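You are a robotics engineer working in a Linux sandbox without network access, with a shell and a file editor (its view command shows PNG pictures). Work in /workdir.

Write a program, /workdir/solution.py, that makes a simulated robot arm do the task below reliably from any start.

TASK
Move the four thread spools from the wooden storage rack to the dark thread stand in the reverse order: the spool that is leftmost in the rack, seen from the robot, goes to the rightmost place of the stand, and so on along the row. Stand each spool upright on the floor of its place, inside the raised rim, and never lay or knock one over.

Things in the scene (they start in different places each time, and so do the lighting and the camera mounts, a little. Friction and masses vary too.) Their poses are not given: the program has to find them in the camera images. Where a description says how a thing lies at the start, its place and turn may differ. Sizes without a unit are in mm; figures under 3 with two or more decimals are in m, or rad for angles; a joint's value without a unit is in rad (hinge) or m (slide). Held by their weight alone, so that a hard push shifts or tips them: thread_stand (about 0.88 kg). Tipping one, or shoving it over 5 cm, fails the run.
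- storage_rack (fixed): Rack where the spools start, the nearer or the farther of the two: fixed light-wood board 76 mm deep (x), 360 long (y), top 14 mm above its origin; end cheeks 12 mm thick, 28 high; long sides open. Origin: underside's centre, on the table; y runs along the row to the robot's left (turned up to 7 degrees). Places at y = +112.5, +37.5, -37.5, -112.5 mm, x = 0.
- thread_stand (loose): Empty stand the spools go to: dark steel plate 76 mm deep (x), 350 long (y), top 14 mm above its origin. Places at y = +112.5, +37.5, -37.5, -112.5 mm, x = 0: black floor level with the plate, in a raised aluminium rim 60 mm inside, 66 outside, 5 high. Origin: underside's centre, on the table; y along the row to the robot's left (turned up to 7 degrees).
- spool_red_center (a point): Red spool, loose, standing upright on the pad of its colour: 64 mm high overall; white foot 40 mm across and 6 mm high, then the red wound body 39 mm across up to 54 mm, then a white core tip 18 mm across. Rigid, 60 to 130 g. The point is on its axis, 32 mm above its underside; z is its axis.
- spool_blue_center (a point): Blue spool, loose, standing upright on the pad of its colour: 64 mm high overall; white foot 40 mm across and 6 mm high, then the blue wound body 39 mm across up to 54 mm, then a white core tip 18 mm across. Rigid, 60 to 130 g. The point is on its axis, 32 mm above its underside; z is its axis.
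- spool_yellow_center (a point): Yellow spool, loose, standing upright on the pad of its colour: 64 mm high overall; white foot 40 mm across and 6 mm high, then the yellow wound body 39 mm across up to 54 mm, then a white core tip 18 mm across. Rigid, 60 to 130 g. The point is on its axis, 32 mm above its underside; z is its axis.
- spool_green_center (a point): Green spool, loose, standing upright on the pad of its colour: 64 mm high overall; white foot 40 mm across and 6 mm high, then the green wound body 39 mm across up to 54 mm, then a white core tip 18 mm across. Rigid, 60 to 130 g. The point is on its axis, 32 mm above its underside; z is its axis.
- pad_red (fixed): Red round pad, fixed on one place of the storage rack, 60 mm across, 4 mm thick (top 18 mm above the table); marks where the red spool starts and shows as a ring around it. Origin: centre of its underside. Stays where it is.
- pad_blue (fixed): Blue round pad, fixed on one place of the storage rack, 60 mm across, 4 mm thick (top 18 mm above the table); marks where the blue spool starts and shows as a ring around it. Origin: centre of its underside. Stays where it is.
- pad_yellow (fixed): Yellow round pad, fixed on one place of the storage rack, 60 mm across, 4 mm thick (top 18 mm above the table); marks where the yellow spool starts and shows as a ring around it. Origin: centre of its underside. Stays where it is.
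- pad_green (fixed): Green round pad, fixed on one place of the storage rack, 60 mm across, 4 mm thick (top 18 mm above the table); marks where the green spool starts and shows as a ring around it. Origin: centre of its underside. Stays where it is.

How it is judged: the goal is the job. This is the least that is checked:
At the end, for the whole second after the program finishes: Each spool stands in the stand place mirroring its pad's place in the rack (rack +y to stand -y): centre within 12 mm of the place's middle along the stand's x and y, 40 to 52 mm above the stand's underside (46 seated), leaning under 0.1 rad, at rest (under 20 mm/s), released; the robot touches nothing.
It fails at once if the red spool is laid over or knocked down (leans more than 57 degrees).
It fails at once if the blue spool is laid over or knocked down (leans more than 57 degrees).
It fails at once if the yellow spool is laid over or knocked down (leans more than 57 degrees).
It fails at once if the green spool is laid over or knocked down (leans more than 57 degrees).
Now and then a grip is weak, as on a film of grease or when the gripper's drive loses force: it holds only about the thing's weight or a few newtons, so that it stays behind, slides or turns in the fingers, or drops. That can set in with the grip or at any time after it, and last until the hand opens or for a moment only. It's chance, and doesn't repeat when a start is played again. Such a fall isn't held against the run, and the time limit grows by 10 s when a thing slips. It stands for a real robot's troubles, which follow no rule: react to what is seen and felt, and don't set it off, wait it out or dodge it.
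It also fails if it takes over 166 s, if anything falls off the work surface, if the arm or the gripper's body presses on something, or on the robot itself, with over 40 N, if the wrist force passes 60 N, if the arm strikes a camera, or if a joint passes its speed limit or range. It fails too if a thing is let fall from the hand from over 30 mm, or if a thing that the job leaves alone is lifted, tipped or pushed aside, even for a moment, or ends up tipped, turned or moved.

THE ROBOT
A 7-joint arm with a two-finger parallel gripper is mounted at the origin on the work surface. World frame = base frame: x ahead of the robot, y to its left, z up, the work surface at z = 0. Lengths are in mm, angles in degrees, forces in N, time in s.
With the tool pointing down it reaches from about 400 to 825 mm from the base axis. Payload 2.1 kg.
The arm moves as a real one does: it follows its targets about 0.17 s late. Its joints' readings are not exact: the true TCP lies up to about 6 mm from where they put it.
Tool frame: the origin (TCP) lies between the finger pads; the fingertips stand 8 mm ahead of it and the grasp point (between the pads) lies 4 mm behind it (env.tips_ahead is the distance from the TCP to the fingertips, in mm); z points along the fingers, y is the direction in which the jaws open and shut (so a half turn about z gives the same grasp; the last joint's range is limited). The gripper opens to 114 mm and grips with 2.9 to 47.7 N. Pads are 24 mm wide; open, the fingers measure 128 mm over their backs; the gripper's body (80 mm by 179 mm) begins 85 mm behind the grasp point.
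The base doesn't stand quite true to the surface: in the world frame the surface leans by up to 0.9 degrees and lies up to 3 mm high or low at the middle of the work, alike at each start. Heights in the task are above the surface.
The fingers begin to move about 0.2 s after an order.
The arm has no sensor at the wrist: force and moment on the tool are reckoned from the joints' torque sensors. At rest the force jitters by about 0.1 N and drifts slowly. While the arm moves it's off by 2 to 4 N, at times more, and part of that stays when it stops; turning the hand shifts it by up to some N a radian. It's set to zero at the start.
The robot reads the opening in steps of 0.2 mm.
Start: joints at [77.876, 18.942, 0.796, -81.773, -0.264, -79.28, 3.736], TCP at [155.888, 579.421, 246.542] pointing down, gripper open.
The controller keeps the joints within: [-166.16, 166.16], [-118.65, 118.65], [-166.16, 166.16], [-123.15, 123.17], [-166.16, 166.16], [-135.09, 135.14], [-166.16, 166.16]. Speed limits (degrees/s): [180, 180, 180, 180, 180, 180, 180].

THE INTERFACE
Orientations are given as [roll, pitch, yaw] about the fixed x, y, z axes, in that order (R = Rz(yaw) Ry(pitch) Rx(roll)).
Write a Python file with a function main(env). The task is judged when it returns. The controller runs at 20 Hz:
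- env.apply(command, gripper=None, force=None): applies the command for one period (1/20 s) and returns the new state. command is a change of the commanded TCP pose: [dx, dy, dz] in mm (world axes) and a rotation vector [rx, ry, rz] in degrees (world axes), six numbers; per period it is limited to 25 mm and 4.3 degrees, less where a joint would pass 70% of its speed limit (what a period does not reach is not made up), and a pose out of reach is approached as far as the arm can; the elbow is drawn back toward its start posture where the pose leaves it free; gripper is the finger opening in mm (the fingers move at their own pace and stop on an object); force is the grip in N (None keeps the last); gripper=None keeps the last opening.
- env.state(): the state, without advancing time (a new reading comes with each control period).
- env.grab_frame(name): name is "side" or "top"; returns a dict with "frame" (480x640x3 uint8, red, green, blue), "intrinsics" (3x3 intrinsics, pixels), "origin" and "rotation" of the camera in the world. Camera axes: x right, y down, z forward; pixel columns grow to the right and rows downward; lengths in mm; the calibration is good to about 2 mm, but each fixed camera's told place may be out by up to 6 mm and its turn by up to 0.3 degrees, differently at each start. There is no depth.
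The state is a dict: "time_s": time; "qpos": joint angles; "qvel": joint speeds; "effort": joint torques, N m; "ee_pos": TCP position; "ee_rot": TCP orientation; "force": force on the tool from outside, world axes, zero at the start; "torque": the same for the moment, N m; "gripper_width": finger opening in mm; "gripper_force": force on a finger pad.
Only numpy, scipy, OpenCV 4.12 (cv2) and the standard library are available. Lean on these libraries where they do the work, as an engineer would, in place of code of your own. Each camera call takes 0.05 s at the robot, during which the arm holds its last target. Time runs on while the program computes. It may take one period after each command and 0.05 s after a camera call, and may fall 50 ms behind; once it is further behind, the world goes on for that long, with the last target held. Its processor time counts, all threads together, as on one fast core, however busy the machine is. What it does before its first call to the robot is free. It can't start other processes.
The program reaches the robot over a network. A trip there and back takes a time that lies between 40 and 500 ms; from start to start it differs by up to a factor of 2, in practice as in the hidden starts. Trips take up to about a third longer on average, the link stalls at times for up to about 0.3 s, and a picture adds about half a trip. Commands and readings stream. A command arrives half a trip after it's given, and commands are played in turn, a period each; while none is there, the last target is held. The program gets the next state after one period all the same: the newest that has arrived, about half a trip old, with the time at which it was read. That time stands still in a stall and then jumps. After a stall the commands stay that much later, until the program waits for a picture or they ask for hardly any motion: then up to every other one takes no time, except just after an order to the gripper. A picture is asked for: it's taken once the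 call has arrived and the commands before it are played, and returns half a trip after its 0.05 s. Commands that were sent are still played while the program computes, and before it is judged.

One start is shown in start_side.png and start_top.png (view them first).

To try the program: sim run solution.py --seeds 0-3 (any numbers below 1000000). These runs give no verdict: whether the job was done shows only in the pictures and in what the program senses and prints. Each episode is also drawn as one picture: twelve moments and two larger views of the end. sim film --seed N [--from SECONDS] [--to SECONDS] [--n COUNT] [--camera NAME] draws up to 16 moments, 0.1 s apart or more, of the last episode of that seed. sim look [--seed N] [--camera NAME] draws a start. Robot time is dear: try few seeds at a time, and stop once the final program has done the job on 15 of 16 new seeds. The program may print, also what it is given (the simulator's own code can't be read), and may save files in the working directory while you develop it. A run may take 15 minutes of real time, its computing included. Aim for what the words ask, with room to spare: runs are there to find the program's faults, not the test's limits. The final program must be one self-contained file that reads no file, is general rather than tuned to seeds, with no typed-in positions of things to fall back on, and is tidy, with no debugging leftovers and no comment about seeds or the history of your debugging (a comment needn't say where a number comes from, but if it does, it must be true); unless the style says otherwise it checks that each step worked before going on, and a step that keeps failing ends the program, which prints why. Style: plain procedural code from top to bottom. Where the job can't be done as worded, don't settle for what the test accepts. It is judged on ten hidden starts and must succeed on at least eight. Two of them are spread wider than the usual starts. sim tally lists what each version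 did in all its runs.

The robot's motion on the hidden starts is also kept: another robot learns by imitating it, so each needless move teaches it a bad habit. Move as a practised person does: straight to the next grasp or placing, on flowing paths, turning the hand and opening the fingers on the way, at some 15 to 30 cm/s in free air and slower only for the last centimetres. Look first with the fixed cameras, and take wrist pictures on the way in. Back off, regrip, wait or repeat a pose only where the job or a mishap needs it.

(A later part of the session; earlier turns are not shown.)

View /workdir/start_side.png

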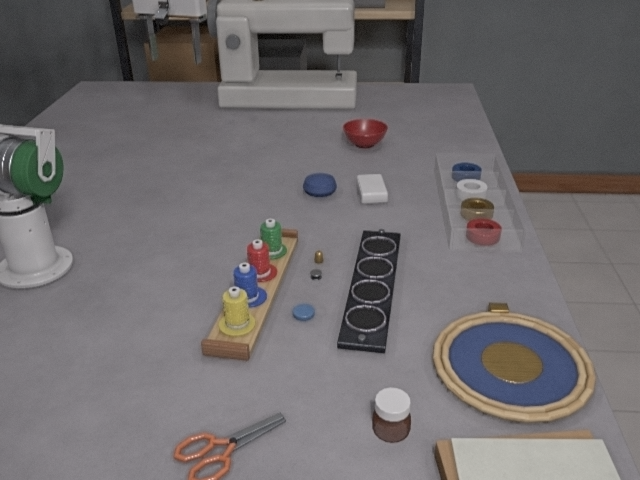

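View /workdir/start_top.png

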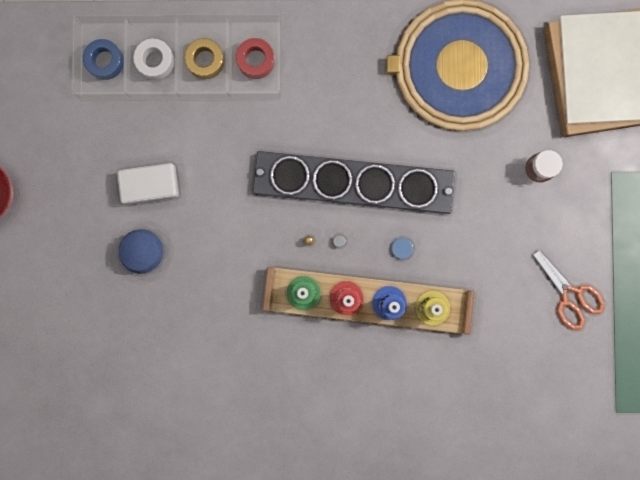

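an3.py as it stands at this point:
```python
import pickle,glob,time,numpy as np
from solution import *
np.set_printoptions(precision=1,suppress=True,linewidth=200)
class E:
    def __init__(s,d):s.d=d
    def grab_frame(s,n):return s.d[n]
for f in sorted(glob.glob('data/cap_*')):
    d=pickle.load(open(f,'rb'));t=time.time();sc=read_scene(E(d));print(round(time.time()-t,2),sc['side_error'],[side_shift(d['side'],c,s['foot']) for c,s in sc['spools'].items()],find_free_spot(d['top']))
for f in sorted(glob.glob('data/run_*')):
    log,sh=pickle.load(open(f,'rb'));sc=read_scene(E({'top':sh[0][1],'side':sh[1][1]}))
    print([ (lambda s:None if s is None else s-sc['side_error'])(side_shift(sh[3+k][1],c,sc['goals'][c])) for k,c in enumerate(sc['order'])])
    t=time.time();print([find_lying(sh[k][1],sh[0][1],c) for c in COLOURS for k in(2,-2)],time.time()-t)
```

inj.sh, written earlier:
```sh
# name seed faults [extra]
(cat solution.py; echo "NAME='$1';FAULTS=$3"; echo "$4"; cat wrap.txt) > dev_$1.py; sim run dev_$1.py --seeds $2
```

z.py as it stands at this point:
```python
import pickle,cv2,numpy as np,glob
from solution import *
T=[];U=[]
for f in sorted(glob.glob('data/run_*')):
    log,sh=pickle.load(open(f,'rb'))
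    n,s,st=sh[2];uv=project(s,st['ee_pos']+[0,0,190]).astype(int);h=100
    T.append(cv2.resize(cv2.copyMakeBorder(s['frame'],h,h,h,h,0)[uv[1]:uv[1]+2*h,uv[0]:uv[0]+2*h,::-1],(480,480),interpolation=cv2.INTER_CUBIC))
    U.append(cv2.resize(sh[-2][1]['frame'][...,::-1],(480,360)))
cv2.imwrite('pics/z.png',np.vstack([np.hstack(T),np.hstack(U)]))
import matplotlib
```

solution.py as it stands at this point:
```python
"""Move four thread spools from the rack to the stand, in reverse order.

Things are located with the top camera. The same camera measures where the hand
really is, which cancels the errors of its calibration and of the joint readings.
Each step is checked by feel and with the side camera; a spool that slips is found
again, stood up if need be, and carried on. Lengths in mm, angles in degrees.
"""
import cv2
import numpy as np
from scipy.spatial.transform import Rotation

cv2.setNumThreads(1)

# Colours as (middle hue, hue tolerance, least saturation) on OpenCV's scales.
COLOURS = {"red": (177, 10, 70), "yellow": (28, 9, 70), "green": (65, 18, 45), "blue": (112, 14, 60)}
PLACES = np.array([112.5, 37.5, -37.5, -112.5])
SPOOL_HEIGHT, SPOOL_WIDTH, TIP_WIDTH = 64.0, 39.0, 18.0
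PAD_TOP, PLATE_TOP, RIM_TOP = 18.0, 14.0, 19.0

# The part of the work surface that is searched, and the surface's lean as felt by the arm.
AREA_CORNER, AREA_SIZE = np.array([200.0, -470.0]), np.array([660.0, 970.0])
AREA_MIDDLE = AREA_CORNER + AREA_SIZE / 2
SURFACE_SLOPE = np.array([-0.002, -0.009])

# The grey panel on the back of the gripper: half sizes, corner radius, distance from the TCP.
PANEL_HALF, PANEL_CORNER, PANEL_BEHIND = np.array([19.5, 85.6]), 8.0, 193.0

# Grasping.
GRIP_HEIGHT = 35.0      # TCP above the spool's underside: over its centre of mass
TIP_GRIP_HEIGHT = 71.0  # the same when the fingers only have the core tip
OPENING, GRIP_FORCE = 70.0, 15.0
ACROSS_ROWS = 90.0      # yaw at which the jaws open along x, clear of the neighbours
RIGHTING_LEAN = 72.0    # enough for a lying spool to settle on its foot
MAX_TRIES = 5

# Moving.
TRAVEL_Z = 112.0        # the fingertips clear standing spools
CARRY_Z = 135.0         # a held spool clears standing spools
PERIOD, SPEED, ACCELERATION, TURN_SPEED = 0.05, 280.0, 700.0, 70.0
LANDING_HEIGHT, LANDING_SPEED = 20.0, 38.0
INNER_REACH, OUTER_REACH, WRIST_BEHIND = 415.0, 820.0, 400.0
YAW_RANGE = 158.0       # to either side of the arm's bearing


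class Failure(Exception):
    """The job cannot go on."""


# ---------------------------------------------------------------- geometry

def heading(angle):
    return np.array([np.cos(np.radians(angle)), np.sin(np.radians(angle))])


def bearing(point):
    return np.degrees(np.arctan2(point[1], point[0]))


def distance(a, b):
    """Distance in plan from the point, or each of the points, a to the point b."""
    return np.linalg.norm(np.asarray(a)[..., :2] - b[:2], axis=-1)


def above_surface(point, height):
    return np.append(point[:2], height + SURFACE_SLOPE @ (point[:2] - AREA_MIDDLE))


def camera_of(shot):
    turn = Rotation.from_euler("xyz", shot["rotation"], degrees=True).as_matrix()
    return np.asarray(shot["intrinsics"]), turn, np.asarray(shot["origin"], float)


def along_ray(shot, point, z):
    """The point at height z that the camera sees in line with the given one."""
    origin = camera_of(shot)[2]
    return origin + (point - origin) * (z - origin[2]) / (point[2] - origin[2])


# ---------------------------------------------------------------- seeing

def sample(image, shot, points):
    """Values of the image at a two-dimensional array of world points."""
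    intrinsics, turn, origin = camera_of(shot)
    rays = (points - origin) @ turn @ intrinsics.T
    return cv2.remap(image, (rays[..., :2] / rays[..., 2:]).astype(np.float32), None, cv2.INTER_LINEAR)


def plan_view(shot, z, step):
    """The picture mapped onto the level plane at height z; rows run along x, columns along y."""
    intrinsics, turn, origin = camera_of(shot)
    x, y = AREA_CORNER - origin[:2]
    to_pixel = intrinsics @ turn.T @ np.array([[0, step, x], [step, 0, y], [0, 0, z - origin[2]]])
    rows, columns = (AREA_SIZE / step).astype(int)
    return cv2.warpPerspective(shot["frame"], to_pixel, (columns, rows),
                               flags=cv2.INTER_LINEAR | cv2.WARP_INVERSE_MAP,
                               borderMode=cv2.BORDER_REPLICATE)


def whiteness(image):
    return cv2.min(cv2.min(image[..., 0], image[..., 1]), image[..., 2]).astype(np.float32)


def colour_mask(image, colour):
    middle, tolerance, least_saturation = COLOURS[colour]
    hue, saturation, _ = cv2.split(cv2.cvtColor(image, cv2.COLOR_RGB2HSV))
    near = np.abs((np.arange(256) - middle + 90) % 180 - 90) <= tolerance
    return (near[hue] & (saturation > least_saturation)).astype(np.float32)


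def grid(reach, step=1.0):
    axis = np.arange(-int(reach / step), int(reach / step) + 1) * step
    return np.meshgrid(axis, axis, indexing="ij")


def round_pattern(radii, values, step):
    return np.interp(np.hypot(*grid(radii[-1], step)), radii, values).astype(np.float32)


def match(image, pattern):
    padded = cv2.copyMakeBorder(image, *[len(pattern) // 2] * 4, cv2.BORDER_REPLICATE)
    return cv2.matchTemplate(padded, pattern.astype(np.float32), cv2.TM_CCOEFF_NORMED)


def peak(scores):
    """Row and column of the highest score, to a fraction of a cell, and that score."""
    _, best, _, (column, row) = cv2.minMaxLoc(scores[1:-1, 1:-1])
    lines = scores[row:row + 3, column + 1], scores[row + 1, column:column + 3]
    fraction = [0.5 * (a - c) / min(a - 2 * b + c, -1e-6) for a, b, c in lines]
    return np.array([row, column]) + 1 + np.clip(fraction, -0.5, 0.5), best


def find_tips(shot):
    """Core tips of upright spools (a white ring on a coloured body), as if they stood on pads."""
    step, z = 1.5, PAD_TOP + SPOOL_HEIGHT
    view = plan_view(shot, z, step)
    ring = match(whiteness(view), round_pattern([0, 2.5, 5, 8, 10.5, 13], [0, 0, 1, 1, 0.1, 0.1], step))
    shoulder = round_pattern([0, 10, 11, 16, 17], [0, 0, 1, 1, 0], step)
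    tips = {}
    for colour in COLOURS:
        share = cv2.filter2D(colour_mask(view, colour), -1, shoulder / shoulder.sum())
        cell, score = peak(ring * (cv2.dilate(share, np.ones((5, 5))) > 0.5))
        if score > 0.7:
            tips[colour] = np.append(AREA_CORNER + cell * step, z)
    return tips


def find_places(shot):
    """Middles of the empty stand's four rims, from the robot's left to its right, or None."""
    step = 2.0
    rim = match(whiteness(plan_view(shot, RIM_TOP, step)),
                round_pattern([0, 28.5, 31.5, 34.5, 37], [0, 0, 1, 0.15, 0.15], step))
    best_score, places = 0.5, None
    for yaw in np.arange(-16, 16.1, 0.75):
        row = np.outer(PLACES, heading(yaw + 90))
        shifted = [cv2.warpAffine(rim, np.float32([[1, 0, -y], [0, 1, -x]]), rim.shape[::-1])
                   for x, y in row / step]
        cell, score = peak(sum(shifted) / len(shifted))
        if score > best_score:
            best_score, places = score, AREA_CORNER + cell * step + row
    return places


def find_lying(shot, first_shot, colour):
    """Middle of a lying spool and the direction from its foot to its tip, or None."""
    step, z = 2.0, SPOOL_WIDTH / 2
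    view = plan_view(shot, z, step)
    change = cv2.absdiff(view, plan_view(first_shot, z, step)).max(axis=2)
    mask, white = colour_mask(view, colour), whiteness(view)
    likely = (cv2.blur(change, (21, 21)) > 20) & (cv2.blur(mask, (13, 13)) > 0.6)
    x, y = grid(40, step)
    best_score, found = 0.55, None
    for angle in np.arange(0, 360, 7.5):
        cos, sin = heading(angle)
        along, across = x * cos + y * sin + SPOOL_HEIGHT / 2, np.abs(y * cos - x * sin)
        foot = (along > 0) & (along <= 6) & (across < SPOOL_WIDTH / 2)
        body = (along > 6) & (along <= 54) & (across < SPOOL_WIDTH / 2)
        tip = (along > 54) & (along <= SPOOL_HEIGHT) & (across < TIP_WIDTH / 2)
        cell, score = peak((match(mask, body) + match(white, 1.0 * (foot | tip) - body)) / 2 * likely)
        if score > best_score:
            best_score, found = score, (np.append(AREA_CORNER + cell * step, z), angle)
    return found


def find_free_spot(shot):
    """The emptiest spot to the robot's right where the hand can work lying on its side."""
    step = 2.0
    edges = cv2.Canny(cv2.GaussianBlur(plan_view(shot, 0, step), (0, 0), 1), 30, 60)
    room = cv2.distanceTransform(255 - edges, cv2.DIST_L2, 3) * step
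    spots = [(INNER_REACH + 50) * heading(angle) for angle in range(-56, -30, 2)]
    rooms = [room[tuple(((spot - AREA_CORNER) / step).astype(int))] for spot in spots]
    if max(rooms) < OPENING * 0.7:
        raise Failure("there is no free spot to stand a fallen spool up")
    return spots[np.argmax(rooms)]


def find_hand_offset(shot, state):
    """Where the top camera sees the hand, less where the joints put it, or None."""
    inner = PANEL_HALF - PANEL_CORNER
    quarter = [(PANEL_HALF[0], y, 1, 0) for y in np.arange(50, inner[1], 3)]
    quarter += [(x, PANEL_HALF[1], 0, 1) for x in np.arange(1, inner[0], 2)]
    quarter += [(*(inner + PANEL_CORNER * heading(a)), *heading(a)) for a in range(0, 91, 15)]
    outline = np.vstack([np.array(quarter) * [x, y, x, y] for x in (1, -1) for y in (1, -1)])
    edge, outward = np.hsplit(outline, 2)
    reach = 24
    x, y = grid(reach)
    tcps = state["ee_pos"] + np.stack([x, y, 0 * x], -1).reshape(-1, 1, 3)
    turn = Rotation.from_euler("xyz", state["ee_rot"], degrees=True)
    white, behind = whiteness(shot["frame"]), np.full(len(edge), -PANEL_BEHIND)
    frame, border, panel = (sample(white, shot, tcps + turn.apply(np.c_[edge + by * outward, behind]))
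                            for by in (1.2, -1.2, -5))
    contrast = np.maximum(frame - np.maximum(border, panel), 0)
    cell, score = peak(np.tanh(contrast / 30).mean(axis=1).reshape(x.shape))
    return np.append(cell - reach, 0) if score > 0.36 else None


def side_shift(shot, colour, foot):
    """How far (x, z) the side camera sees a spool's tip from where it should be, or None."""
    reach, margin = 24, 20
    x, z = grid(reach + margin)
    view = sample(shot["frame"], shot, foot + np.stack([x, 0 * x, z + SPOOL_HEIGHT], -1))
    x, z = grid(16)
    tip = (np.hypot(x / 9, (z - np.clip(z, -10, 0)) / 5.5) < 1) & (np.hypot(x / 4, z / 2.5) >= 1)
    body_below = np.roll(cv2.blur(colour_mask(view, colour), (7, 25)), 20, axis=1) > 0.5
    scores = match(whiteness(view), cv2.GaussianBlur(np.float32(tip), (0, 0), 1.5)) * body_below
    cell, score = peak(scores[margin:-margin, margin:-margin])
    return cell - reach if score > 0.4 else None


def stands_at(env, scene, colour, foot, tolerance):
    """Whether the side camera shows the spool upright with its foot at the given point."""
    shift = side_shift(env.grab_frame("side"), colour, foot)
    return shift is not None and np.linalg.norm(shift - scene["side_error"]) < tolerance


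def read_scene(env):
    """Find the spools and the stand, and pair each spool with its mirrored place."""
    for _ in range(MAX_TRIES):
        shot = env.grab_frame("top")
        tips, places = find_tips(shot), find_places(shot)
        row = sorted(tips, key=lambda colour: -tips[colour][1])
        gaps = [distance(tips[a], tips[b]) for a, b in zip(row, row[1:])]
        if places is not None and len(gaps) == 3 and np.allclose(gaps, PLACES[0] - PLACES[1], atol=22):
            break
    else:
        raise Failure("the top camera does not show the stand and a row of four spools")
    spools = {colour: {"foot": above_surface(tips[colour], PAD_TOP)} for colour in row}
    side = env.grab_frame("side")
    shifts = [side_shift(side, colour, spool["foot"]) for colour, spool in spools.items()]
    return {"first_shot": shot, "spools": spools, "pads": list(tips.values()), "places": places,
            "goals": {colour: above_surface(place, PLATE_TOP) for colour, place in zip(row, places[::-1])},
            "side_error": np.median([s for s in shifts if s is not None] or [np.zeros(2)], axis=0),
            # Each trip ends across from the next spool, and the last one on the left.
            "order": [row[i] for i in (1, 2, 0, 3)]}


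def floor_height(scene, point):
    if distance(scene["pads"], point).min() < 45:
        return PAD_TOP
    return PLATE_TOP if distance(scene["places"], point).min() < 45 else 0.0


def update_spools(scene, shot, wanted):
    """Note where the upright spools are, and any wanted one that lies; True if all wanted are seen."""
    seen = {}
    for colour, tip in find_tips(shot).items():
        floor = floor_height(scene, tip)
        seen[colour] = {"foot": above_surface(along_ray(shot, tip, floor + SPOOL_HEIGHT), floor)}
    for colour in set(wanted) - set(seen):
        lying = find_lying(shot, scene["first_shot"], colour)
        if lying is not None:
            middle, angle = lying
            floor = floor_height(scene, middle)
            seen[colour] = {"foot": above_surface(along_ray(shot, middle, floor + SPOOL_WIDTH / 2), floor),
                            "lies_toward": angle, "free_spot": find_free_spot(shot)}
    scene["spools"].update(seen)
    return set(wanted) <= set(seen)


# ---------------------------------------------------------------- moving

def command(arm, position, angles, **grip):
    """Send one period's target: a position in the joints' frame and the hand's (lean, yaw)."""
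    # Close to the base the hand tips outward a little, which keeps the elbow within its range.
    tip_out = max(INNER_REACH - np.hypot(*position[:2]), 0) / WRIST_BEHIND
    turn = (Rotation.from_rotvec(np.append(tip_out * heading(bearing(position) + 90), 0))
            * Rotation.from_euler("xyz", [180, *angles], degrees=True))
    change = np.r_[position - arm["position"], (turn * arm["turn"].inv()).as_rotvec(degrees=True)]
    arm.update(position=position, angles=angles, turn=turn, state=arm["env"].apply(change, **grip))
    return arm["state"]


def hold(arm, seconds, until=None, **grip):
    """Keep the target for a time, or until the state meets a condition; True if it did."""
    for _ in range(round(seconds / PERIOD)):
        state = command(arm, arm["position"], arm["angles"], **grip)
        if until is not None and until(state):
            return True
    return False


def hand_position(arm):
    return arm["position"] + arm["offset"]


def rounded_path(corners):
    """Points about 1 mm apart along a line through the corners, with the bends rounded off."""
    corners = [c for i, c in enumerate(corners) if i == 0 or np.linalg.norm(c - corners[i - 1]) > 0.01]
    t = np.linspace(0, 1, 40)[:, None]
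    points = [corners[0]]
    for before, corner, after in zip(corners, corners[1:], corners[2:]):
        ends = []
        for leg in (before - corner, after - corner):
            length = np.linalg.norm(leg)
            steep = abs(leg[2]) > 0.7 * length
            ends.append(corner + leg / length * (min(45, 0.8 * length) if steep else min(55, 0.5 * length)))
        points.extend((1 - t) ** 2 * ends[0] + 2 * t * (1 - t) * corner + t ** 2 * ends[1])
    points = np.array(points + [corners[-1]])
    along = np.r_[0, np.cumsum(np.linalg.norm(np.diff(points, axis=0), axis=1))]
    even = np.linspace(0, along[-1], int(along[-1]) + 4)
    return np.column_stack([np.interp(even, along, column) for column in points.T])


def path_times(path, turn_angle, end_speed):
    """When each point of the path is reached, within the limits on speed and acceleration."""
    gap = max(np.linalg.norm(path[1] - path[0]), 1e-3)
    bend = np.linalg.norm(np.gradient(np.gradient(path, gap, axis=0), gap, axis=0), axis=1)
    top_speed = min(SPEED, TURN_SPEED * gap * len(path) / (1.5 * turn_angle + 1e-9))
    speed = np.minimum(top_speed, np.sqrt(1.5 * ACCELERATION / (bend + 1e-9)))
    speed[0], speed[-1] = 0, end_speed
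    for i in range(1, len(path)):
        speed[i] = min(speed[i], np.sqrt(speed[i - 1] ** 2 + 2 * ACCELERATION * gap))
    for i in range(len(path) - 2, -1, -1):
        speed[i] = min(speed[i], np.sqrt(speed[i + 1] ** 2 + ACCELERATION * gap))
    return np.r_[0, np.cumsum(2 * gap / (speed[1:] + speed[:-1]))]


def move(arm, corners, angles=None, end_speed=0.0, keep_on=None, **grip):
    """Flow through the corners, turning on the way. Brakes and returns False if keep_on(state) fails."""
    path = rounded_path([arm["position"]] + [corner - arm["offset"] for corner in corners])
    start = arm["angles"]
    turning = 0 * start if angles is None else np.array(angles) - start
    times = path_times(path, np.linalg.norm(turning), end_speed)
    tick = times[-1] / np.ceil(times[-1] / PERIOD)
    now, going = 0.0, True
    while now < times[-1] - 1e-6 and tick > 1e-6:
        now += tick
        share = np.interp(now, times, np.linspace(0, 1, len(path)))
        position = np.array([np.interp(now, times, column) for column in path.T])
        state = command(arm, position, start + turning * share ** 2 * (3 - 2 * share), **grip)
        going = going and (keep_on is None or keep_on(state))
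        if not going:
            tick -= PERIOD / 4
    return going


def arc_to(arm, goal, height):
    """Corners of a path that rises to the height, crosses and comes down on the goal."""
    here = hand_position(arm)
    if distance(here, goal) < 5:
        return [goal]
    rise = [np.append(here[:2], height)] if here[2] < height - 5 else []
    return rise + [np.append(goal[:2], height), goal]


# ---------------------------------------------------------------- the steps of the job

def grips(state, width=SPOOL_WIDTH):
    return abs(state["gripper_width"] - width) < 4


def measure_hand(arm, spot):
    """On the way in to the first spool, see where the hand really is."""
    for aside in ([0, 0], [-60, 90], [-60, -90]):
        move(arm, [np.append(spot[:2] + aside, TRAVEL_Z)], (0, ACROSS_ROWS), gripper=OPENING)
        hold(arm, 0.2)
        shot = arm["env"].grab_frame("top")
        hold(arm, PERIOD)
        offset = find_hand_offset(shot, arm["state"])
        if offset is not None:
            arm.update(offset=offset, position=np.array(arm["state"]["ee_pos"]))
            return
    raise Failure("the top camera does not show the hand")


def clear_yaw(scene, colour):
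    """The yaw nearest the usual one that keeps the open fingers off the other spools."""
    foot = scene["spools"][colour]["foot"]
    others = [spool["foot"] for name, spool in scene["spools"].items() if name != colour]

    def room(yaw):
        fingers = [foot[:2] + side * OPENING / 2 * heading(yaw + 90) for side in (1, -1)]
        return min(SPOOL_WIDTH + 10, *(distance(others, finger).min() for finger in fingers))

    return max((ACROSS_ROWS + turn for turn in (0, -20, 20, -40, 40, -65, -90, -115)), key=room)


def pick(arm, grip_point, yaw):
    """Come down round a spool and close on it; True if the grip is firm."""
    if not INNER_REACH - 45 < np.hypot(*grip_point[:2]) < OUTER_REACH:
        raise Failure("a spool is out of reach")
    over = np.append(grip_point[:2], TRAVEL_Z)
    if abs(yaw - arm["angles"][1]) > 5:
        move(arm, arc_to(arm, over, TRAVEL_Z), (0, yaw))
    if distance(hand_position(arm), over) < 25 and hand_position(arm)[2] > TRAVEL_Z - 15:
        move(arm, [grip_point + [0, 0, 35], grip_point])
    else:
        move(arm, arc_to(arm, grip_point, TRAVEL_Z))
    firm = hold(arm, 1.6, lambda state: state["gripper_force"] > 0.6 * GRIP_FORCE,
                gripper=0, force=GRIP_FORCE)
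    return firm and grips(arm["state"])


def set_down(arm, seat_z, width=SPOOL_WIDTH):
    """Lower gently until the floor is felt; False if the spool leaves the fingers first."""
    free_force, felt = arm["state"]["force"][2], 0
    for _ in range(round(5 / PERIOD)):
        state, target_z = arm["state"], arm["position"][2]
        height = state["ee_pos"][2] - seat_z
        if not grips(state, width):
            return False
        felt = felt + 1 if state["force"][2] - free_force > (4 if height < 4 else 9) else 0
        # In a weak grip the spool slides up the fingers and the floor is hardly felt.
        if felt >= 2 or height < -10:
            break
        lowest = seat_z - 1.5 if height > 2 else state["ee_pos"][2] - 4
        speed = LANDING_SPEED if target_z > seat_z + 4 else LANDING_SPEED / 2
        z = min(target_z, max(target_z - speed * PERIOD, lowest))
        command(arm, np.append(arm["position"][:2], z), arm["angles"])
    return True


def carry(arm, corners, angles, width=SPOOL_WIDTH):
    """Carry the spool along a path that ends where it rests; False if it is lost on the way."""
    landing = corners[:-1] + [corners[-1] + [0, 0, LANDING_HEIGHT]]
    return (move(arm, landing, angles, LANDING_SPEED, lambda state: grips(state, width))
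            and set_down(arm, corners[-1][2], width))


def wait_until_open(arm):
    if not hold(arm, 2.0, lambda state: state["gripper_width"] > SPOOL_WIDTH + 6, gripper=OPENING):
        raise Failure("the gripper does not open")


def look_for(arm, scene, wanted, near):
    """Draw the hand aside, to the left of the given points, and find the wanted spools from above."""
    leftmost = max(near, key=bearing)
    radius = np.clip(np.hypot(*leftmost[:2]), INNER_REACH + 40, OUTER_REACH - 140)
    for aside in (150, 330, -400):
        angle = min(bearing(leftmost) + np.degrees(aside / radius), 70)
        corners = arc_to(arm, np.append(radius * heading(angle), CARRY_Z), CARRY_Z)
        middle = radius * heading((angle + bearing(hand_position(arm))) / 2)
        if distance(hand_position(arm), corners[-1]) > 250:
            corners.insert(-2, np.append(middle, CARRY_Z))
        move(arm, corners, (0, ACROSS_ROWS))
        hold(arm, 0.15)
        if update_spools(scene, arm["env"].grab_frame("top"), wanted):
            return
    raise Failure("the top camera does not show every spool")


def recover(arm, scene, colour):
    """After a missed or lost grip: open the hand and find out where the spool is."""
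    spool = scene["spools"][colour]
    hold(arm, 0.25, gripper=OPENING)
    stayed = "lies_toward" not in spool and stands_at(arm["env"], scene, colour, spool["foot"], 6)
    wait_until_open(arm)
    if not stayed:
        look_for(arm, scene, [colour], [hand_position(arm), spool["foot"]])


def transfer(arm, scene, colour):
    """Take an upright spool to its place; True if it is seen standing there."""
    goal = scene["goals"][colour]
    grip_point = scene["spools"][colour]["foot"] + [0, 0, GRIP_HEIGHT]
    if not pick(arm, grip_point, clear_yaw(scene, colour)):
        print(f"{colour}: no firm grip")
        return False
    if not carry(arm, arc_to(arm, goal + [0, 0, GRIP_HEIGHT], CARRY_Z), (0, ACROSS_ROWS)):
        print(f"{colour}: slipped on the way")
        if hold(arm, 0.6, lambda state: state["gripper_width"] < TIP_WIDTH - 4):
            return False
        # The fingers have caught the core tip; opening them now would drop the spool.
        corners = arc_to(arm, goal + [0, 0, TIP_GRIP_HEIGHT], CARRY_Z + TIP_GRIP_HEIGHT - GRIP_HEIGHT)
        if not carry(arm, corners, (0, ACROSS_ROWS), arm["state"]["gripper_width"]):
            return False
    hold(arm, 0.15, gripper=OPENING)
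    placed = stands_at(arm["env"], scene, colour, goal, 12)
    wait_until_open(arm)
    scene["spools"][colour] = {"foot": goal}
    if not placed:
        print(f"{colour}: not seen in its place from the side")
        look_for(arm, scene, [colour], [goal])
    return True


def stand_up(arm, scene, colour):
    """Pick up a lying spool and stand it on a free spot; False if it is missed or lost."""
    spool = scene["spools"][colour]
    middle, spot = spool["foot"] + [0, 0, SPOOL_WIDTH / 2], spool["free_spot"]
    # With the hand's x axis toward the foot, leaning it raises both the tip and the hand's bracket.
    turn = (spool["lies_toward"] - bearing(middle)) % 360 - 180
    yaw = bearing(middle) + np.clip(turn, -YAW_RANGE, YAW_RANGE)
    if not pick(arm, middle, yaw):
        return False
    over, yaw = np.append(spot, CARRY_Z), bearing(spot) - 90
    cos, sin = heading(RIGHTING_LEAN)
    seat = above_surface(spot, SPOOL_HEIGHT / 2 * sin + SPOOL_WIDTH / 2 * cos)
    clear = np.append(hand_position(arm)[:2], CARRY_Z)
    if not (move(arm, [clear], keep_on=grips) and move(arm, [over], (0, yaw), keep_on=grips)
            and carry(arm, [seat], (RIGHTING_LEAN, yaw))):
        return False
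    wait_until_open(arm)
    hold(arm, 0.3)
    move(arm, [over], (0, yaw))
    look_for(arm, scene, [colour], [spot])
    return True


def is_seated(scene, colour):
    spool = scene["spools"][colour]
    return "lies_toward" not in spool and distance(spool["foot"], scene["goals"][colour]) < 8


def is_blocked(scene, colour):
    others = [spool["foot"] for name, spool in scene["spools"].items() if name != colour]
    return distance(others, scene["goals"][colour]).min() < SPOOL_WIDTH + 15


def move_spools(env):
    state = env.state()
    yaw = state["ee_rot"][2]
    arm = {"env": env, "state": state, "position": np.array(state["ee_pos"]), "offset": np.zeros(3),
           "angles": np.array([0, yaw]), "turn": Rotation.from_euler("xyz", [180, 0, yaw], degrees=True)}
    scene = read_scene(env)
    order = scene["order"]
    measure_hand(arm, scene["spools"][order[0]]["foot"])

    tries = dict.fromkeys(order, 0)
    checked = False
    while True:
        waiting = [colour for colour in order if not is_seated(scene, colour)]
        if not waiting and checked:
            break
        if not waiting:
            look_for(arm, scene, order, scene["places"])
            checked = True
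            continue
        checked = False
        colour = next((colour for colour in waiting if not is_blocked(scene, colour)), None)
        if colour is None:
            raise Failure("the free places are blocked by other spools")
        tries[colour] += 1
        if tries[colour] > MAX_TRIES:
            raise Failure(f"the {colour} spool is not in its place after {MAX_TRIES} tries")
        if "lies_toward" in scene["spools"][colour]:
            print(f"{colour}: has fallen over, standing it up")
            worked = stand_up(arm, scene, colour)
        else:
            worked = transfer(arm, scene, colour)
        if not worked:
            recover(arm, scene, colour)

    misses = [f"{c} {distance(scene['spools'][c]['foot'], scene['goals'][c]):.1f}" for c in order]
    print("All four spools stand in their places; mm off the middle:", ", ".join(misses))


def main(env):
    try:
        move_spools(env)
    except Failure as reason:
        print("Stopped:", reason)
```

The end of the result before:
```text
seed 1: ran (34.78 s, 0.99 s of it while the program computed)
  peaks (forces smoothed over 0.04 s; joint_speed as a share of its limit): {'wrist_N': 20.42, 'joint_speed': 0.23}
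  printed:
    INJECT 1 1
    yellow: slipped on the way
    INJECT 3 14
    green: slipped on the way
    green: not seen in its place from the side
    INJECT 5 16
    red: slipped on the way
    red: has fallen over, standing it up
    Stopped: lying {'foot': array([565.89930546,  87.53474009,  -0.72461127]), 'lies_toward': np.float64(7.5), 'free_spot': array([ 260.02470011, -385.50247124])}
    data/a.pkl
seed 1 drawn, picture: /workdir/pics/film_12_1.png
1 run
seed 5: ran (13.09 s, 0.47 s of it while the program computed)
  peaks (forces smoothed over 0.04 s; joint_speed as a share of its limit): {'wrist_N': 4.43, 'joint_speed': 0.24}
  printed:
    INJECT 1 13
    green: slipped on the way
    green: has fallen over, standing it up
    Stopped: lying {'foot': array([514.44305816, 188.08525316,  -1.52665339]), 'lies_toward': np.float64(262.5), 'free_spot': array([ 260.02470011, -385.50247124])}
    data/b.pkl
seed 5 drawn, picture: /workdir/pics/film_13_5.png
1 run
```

```bash
cd /workdir; cat > z.py <<'E'
import pickle,cv2,numpy as np,sys
T=[]
for f in sys.argv[1:]:
    log,sh=pickle.load(open(f'data/{f}.pkl','rb'))
    print([(i,n,round(s['time_s'],1)) for i,(n,_,s) in enumerate(sh)])
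    for i,(n,s,st) in enumerate(sh):
        if i>2: im=s['frame'][...,::-1].copy();cv2.putText(im,f'{f}{i}',(5,20),0,.7,(0,255,255),2);T.append(im)
T+=[T[0]*0]*(-len(T)%3)
cv2.imwrite('pics/z.png',np.vstack([np.hstack(T[k:k+3]) for k in range(0,len(T),3)]))
E
python3 z.py a b
```

View /workdir/pics/z.png

```text
[(0, 'top', 0.3), (1, 'side', 0.9), (2, 'top', 4.6), (3, 'side', 7.9), (4, 'side', 13.2), (5, 'side', 17.4), (6, 'side', 22.9), (7, 'top', 25.0), (8, 'side', 30.2), (9, 'top', 32.8)]
[(0, 'top', 0.4), (1, 'side', 1.1), (2, 'top', 5.1), (3, 'side', 9.2), (4, 'top', 11.3)]
```

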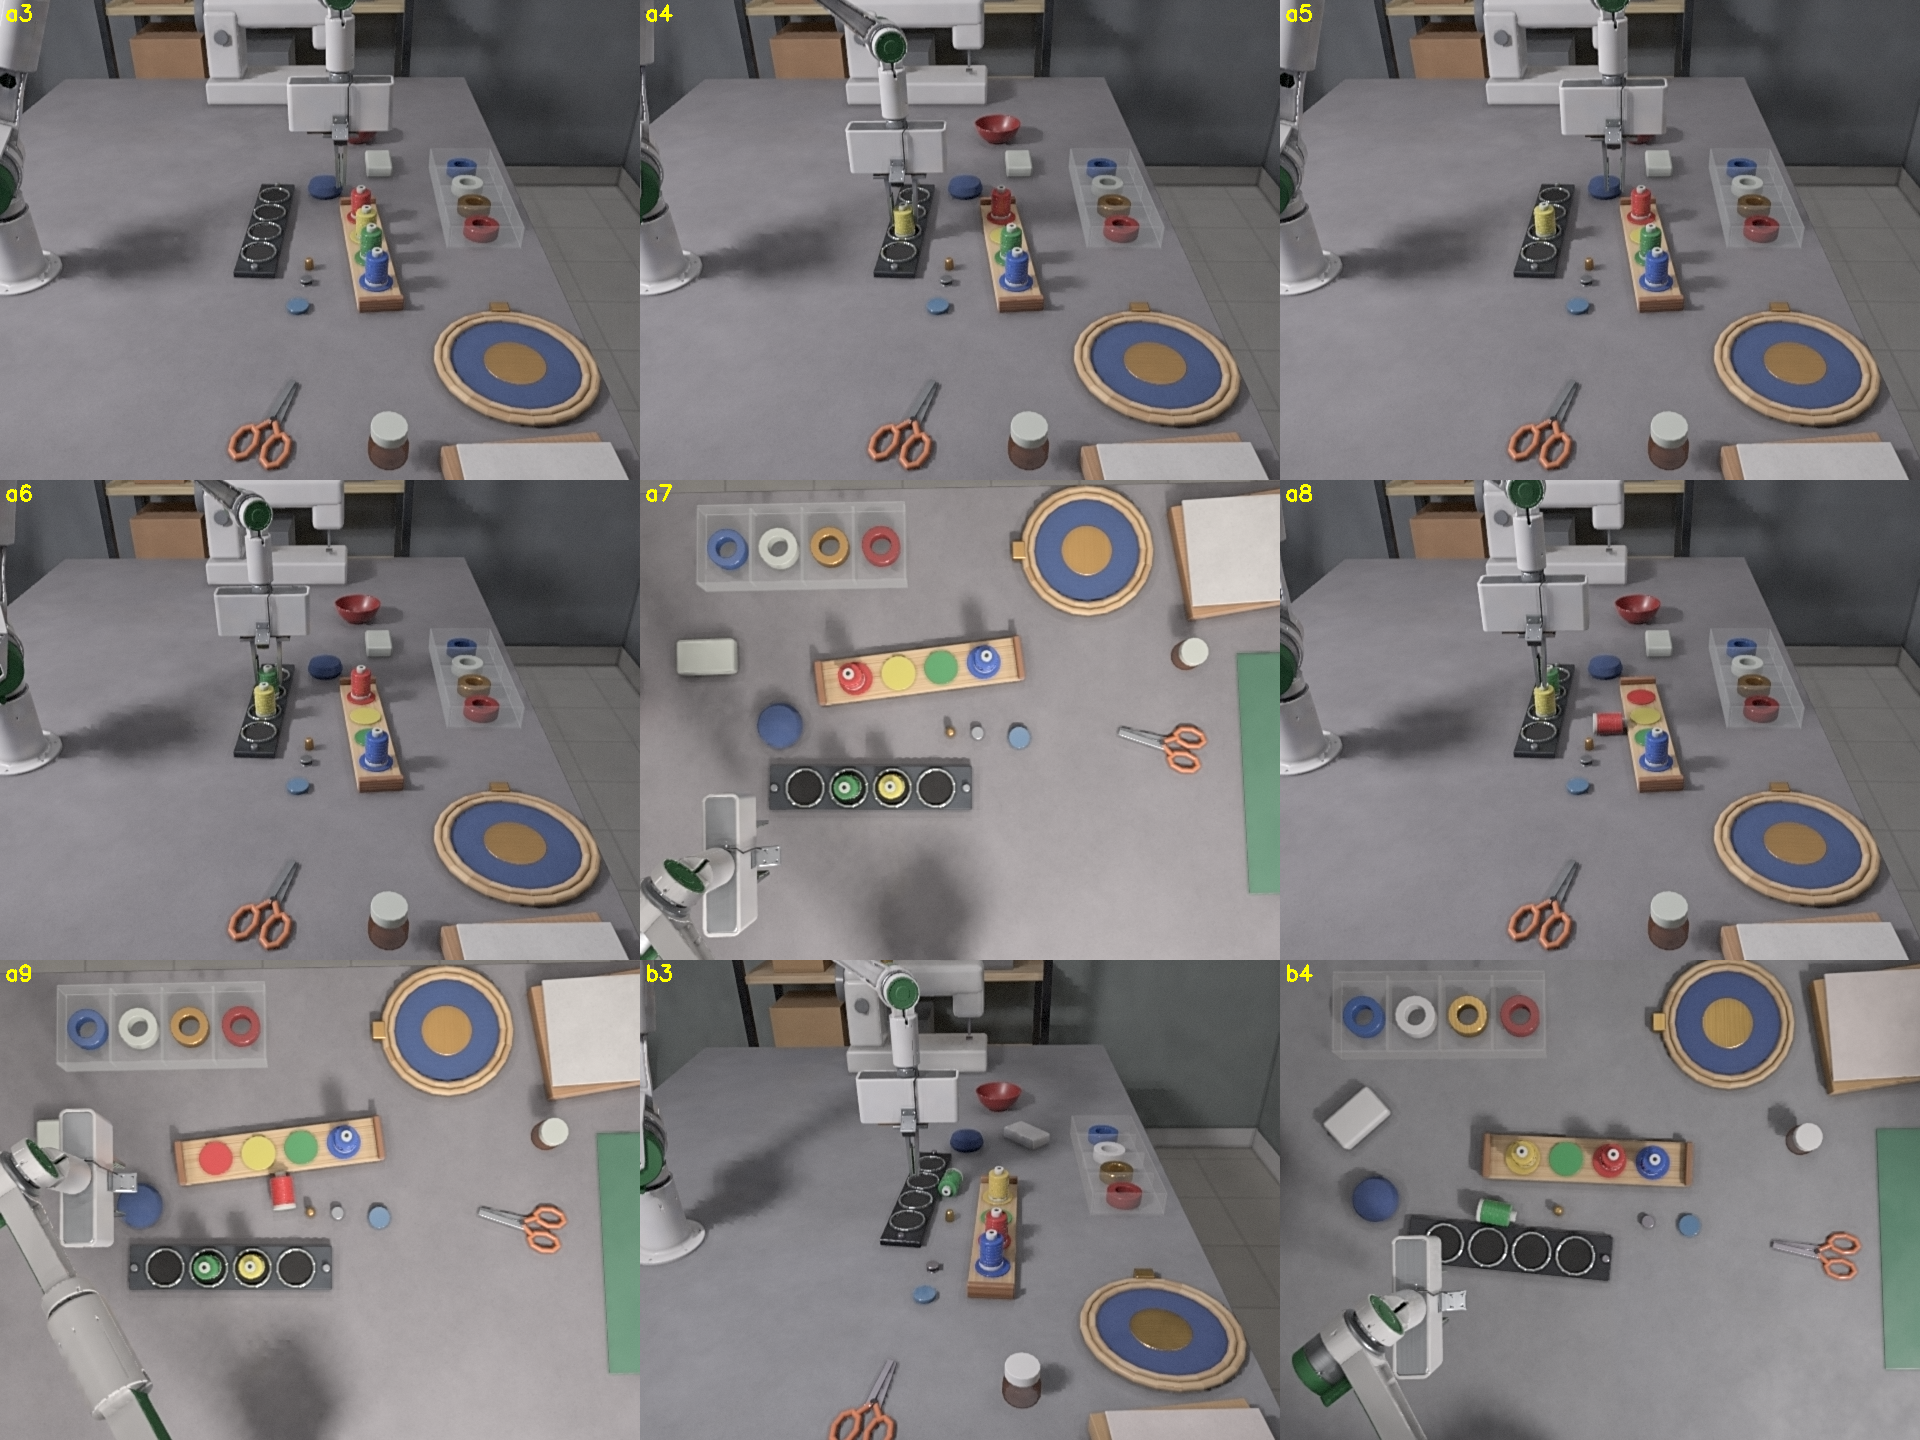

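```bash
cd /workdir; cat > an4.py <<'E'
import pickle,glob,time,numpy as np
from solution import *
np.set_printoptions(precision=1,suppress=True,linewidth=200)
V=[]
def side_shift2(shot, colour, foot):
    reach, margin = 22, 28
    x, z = grid(reach + margin)
    view = sample(shot["frame"], shot, foot + np.stack([x, 0 * x, z + 54], -1))
    V.append(cv2.resize(np.rot90(view)[...,::-1],(192,192)))
    x, z = grid(26)
    tip = np.hypot(x / 9, (z - np.clip(z, 0, 10)) / 5.5) < 1
    body = (np.hypot(x / 19.5, np.maximum(z, 0) / 11) < 1) & ~tip
    scores = match(colour_mask(view, colour), body[:,10:].T.T if 0 else body)
    cell, score = peak(scores[margin:-margin, margin:-margin])
    return cell - reach,round(score,2)
def lying(shot, first_shot, colour):
    step, z = 2.0, SPOOL_WIDTH / 2
    view = plan_view(shot, z, step)
    change = cv2.absdiff(view, plan_view(first_shot, z, step)).max(axis=2)
    mask, white = colour_mask(view, colour), whiteness(view)
    likely = (cv2.blur(change, (21, 21)) > 20) & (cv2.blur(mask, (13, 13)) > 0.6)
    x, y = grid(40, step);best=(0,)
    for angle in np.arange(0, 360, 7.5):
        cos, sin = heading(angle)
        along, across = x * cos + y * sin + SPOOL_HEIGHT / 2, np.abs(y * cos - x * sin)
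        foot = (along > 0) & (along <= 6) & (across < SPOOL_WIDTH / 2)
        body = (along > 6) & (along <= 54) & (across < SPOOL_WIDTH / 2)
        tip = (along > 54) & (along <= SPOOL_HEIGHT) & (across < TIP_WIDTH / 2)
        a,b=match(mask, body),match(white, 1.0 * (foot | tip) - body)
        cell, score = peak((a+b) / 2 * likely)
        if score > best[0]:
            i,j=cell.round().astype(int);f=lambda im,m:float(cv2.filter2D(im,-1,np.float32(m/m.sum()))[i,j])
            best=(score,a[i,j],b[i,j],f(mask,foot),f(mask,tip),f(mask,body),f(white,foot),f(white,tip),f(white,body),angle)
    return np.round(best,2).tolist()
class E:
    def __init__(s,d):s.d=d
    def grab_frame(s,n):return s.d[n]
for f in sorted(glob.glob('data/run_*')):
    log,sh=pickle.load(open(f,'rb'));sc=read_scene(E({'top':sh[0][1],'side':sh[1][1]}))
    print('rack',[side_shift2(sh[1][1],c,s['foot']) for c,s in sc['spools'].items()])
    print('set ',[side_shift2(sh[3+k][1],c,sc['goals'][c]) for k,c in enumerate(sc['order'])])
    print('gone',[side_shift2(sh[-1][1],c,s['foot'])[1] for c,s in sc['spools'].items()]);del V[-4:]
    for c in COLOURS:print('   ',c,lying(sh[-2][1],sh[0][1],c))
cv2.imwrite('pics/z.png',np.vstack([np.hstack(V[k:k+8]) for k in range(0,32,8)]))
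for f,k,c in(('a',9,'red'),('b',4,'green')):
    log,sh=pickle.load(open(f'data/{f}.pkl','rb'));print('TRUE',lying(sh[k][1],sh[0][1],c))
E
python3 an4.py
```

View /workdir/pics/z.png

```text
rack [(array([ 0.6, -1.5]), 0.88), (array([ 1.3, -0.8]), 0.91), (array([ 2.6, -2.6]), 0.93), (array([ 2.6, -3.4]), 0.89)]
set  [(array([ 2.5, -1.7]), 0.79), (array([ 2.7, -0.7]), 0.84), (array([ 2.3, -3. ]), 0.89), (array([ 1.4, -0.7]), 0.89)]
gone [0.37, 0.53, 0.54, 0.48]
    red [0.61, 0.7, 0.51, 0.34, 0.8, 0.99, 107.29, 91.82, 83.18, 7.5]
    yellow [0.51, 0.64, 0.38, 0.0, 1.0, 0.94, 124.09, 104.67, 101.77, 187.5]
    green [0.61, 0.79, 0.43, 0.28, 0.29, 0.98, 99.26, 108.09, 94.24, 7.5]
    blue [0.71, 0.78, 0.65, 0.24, 0.43, 0.98, 121.08, 120.65, 88.35, 202.5]
rack [(array([ 5.7, -8.5]), 0.8), (array([ 8.2, -7.9]), 0.86), (array([  6.9, -12.9]), 0.85), (array([  6.2, -10.3]), 0.89)]
set  [(array([  6.4, -11.6]), 0.78), (array([ 7.6, -8. ]), 0.81), (array([  6.3, -11.9]), 0.84), (array([ 5.7, -5.9]), 0.85)]
gone [0.0, 0.28, 0.0, 0.14]
    red [0.62, 0.72, 0.52, 0.83, 0.22, 0.99, 98.56, 143.22, 92.53, 202.5]
    yellow [0.49, 0.58, 0.4, 0.12, 1.0, 0.99, 158.88, 121.64, 121.35, 7.5]
    green [0.62, 0.76, 0.48, 0.68, 0.04, 0.96, 115.29, 150.61, 111.4, 202.5]
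    blue [0.67, 0.76, 0.57, 0.29, 0.38, 0.97, 143.16, 146.91, 109.19, 262.5]
rack [(array([-2.7,  1.3]), 0.9), (array([-3. ,  1.6]), 0.91), (array([-2.7,  0.7]), 0.84), (array([-2.2,  2.9]), 0.89)]
set  [(array([-0.8,  3.8]), 0.82), (array([-1.9,  2.2]), 0.83), (array([-0.5,  2.5]), 0.8), (array([-2.8,  5.3]), 0.84)]
gone [0.41, 0.48, 0.48, 0.59]
    red [0.62, 0.71, 0.53, 0.44, 0.67, 1.0, 97.08, 77.74, 66.43, 22.5]
    yellow [0.54, 0.64, 0.44, -0.0, 1.0, 0.96, 123.9, 100.69, 98.51, 172.5]
    green [0.64, 0.77, 0.5, 0.15, 0.48, 0.97, 103.46, 93.61, 82.85, 337.5]
    blue [0.7, 0.76, 0.64, 0.31, 0.48, 0.99, 111.85, 96.13, 70.22, 22.5]
rack [(array([ 1.4, -2.2]), 0.91), (array([ 1.2, -1.9]), 0.93), (array([ 0.9, -1.9]), 0.91), (array([ 0.4, -1.1]), 0.89)]
set  [(array([ 3.5, -0.7]), 0.81), (array([ 4.5, -0.8]), 0.83), (array([ 5. , -1.2]), 0.86), (array([ 4.2, -1.4]), 0.85)]
gone [0.33, 0.42, 0.51, 0.62]
    red [0.62, 0.72, 0.53, 0.4, 0.69, 1.0, 114.31, 94.96, 83.82, 187.5]
    yellow [0.57, 0.7, 0.44, 0.83, 0.43, 1.0, 113.37, 117.28, 104.15, 22.5]
    green [0.65, 0.78, 0.52, 0.32, 0.39, 0.99, 113.41, 108.85, 96.65, 22.5]
    blue [0.72, 0.79, 0.64, 0.19, 0.44, 0.98, 125.12, 111.13, 87.85, 37.5]
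TRUE [0.78, 0.92, 0.63, 0.17, 0.2, 0.99, 180.29, 107.18, 87.43, 7.5]
TRUE [0.64, 0.9, 0.38, 0.05, 0.0, 1.0, 148.16, 153.73, 71.26, 262.5]
```

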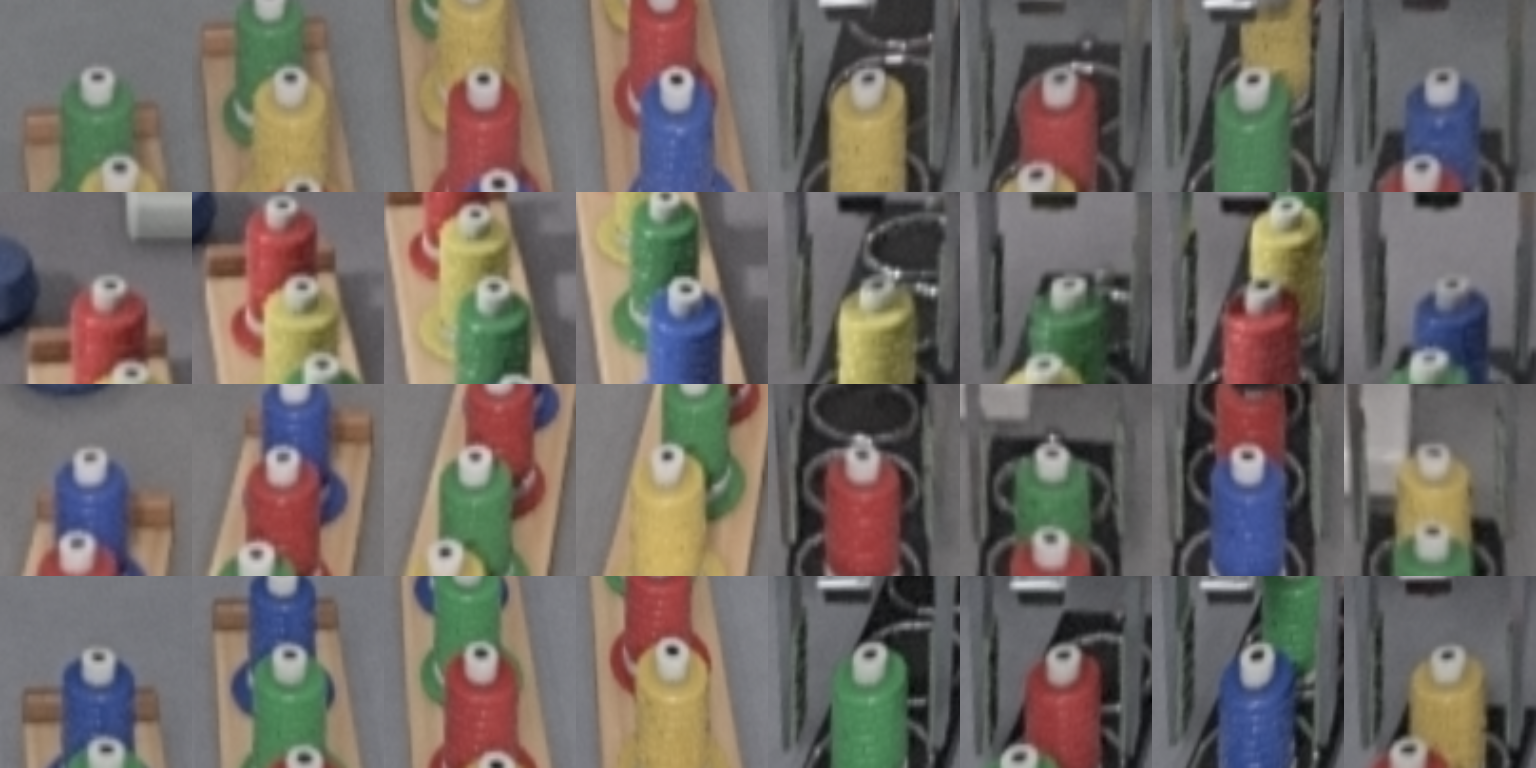

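```bash
cd /workdir; cat > ed.py <<'E'
import re
s=open('solution.py').read()
def rep(a,b):
    global s
    assert s.count(a)==1,a
    s=s.replace(a,b)
def fn(name,new):
    global s
    m=re.search(r'^def %s\(.*?(?=\n\n\n)'%name,s,re.S|re.M); s=s[:m.start()]+new.strip('\n')+s[m.end():]
rep("SPOOL_HEIGHT, SPOOL_WIDTH, TIP_WIDTH = 64.0, 39.0, 18.0","SPOOL_HEIGHT, SPOOL_WIDTH, FOOT_TOP, BODY_TOP, TIP_WIDTH = 64.0, 39.0, 6.0, 54.0, 18.0")
fn('find_lying','''
def find_lying(shot, first_shot, colour):
    """Middle of a lying spool and the direction from its foot to its tip, or None."""
    step, z = 2.0, SPOOL_WIDTH / 2
    view = plan_view(shot, z, step)
    changed = cv2.blur(cv2.absdiff(view, plan_view(first_shot, z, step)).max(axis=2), (21, 21)) > 20
    mask, white = colour_mask(view, colour), whiteness(view)
    x, y = grid(40, step)
    best_score, found = 0.0, None
    for angle in np.arange(0, 360, 7.5):
        cos, sin = heading(angle)
        along, across = x * cos + y * sin + SPOOL_HEIGHT / 2, np.abs(y * cos - x * sin)
        foot = (along > 0) & (along <= FOOT_TOP) & (across < SPOOL_WIDTH / 2)
        body = (along > FOOT_TOP) & (along <= BODY_TOP) & (across < SPOOL_WIDTH / 2)
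        tip = (along > BODY_TOP) & (along <= SPOOL_HEIGHT) & (across < TIP_WIDTH / 2)
        shape, ends = match(mask, body), match(white, 1.0 * (foot | tip) - body)
        cell, score = peak((shape + ends) * (changed & (shape > 0.82)))
        if score > best_score:
            best_score, found = score, (np.append(AREA_CORNER + cell * step, z), angle)
    return found
''')
fn('side_shift','''
def side_shift(shot, colour, foot):
    """How far (x, z) the side camera sees an upright spool's shoulder from where it should be, or None."""
    reach, margin = 24, 26
    x, z = grid(reach + margin)
    view = sample(shot["frame"], shot, foot + np.stack([x, 0 * x, z + BODY_TOP], -1))
    # Seen from half above, the round tops of the tip and the body are ellipses.
    x, z = grid(margin)
    tip = np.hypot(x, 1.7 * (z - np.clip(z, 0, SPOOL_HEIGHT - BODY_TOP))) < TIP_WIDTH / 2
    body = np.hypot(x, 1.7 * np.maximum(z, 0)) < SPOOL_WIDTH / 2
    cell, score = peak(match(colour_mask(view, colour), body & ~tip)[margin:-margin, margin:-margin])
    return cell - reach if score > 0.66 else None
''')
fn('stands_at','''
def stands_at(env, colour, foot, expected_shift, tolerance):
    """Whether the side camera shows the spool upright with its foot at the given point."""
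    shift = side_shift(env.grab_frame("side"), colour, foot)
    return shift is not None and np.all(np.abs(shift - expected_shift) < tolerance)
''')
rep('''    shifts = [side_shift(side, colour, spool["foot"]) for colour, spool in spools.items()]
''','''    for colour, spool in spools.items():
        spool["side_shift"] = side_shift(side, colour, spool["foot"])
    shifts = [spool["side_shift"] for spool in spools.values() if spool["side_shift"] is not None]
''')
rep('np.median([s for s in shifts if s is not None] or [np.zeros(2)], axis=0)','np.median(shifts or [np.zeros(2)], axis=0)')
rep('''    stayed = "lies_toward" not in spool and stands_at(arm["env"], scene, colour, spool["foot"], 6)
''','''    stayed = (spool.get("side_shift") is not None
              and stands_at(arm["env"], colour, spool["foot"], spool["side_shift"], (6, 3)))
''')
rep('stands_at(arm["env"], scene, colour, goal, 12)','stands_at(arm["env"], colour, goal, scene["side_error"], 12)')
fn('pick','''
def reach_for(arm, point, yaw, end_speed=0.0):
    """Bring the open hand down to a point from above."""
    if not INNER_REACH - 45 < np.hypot(*point[:2]) < OUTER_REACH:
        raise Failure("a spool is out of reach")
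    over = np.append(point[:2], TRAVEL_Z)
    if abs(yaw - arm["angles"][1]) > 5:
        move(arm, arc_to(arm, over, TRAVEL_Z), (0, yaw))
    if distance(hand_position(arm), over) < 25 and hand_position(arm)[2] > TRAVEL_Z - 15:
        move(arm, [point + [0, 0, 35], point], end_speed=end_speed)
    else:
        move(arm, arc_to(arm, point, TRAVEL_Z), end_speed=end_speed)


def grasp(arm):
    """Close the fingers; True if they hold a spool's body firmly."""
    firm = hold(arm, 1.6, lambda state: state["gripper_force"] > 0.6 * GRIP_FORCE,
                gripper=0, force=GRIP_FORCE)
    return firm and grips(arm["state"])
''')
fn('set_down','''
def lower_to_touch(arm, expected_z, width):
    """Lower gently until something is felt; False if the fingers' opening changes first."""
    free_force, felt = arm["state"]["force"][2], 0
    for _ in range(round(5 / PERIOD)):
        state, target_z = arm["state"], arm["position"][2]
        height = state["ee_pos"][2] - expected_z
        if not grips(state, width):
            return False
        felt = felt + 1 if state["force"][2] - free_force > (4 if height < 4 else 9) else 0
        # In a weak grip the spool slides up the fingers and the floor is hardly felt.
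        if felt >= 2 or height < -TOUCH_DEPTH:
            break
        # Readings come late, so the target may only run a little past the expected floor.
        lowest = expected_z - 2 if height > 1 else state["ee_pos"][2] - 4
        speed = LANDING_SPEED if target_z > expected_z + 4 else LANDING_SPEED / 2
        z = min(target_z, max(target_z - speed * PERIOD, lowest))
        command(arm, np.append(arm["position"][:2], z), arm["angles"])
    return True
''')
rep('set_down(arm, corners[-1][2], width)','lower_to_touch(arm, corners[-1][2], width)')
rep('LANDING_HEIGHT, LANDING_SPEED = 20.0, 38.0','LANDING_HEIGHT, LANDING_SPEED, TOUCH_DEPTH = 20.0, 38.0, 8.0')
rep('''    grip_point = scene["spools"][colour]["foot"] + [0, 0, GRIP_HEIGHT]
    if not pick(arm, grip_point, clear_yaw(scene, colour)):
''','''    reach_for(arm, scene["spools"][colour]["foot"] + [0, 0, GRIP_HEIGHT], clear_yaw(scene, colour))
    if not grasp(arm):
''')
rep('''    yaw = bearing(middle) + np.clip(turn, -YAW_RANGE, YAW_RANGE)
    if not pick(arm, middle, yaw):
        return False
''','''    yaw = bearing(middle) + np.clip(turn, -YAW_RANGE, YAW_RANGE)
    # A finger may come down on the rack or the stand, so the last stretch goes by feel.
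    reach_for(arm, middle + [0, 0, TOUCH_DEPTH + LANDING_HEIGHT], yaw, LANDING_SPEED)
    lower_to_touch(arm, middle[2] + TOUCH_DEPTH, OPENING)
    move(arm, [np.append(middle[:2], arm["state"]["ee_pos"][2] + 0.5)])
    if not grasp(arm):
        return False
''')
rep('''    for aside in (150, 330, -400):
        angle = min(bearing(leftmost) + np.degrees(aside / radius), 70)
''','''    parallax = 0.3 * max(-leftmost[1], 0)
    for aside in (150, 330, -400):
        angle = np.clip(bearing(leftmost) + np.degrees((aside + parallax) / radius), -60, 70)
''')
open('solution.py','w').write(s)
E
python3 ed.py; python3 an3.py | tail -8; sh inj.sh a 1 '{3:16}'; sh inj.sh b 5 '{1:13}'
```

```text
[array([0.5, 0.2]), array([0.6, 1.2]), array([ 0.4, -1.1]), array([-0.5,  1.1])]
[None, None, None, None, None, None, None, None] 2.0755972862243652
[array([-0.1, -2. ]), array([1.1, 1.5]), array([-0.1, -2.3]), array([-0.8,  3.6])]
[None, None, None, None, None, None, None, None] 2.0822906494140625
[array([2. , 2.3]), array([0.8, 0.8]), array([2. , 0.7]), array([-0.1,  3.5])]
[None, None, None, None, None, None, None, None] 2.0836472511291504
[array([2.3, 1.1]), array([3.4, 1.2]), array([4.1, 0.7]), array([3.1, 0.6])]
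[None, None, None, None, None, None, None, None] 2.1335465908050537
seed 1: ran (77.08 s, 2.51 s of it while the program computed)
  peaks (forces smoothed over 0.04 s; joint_speed as a share of its limit): {'wrist_N': 19.78, 'joint_speed': 0.46}
  printed:
    INJECT 3 16
    red: slipped on the way
    red: has fallen over, standing it up
    red: has fallen over, standing it up
    red: has fallen over, standing it up
    red: has fallen over, standing it up
    Stopped: the red spool is not in its place after 5 tries
    data/a.pkl
seed 1 drawn, picture: /workdir/pics/film_14_1.png
1 run
seed 5: ran (67.23 s, 1.28 s of it while the program computed)
  peaks (forces smoothed over 0.04 s; joint_speed as a share of its limit): {'wrist_N': 20.11, 'joint_speed': 0.4}
  printed:
    INJECT 1 13
    green: slipped on the way
    green: has fallen over, standing it up
    All four spools stand in their places; mm off the middle: green 5.3, red 2.2, yellow 4.1, blue 1.8
    data/b.pkl
seed 5 drawn, picture: /workdir/pics/film_15_5.png
1 run
```

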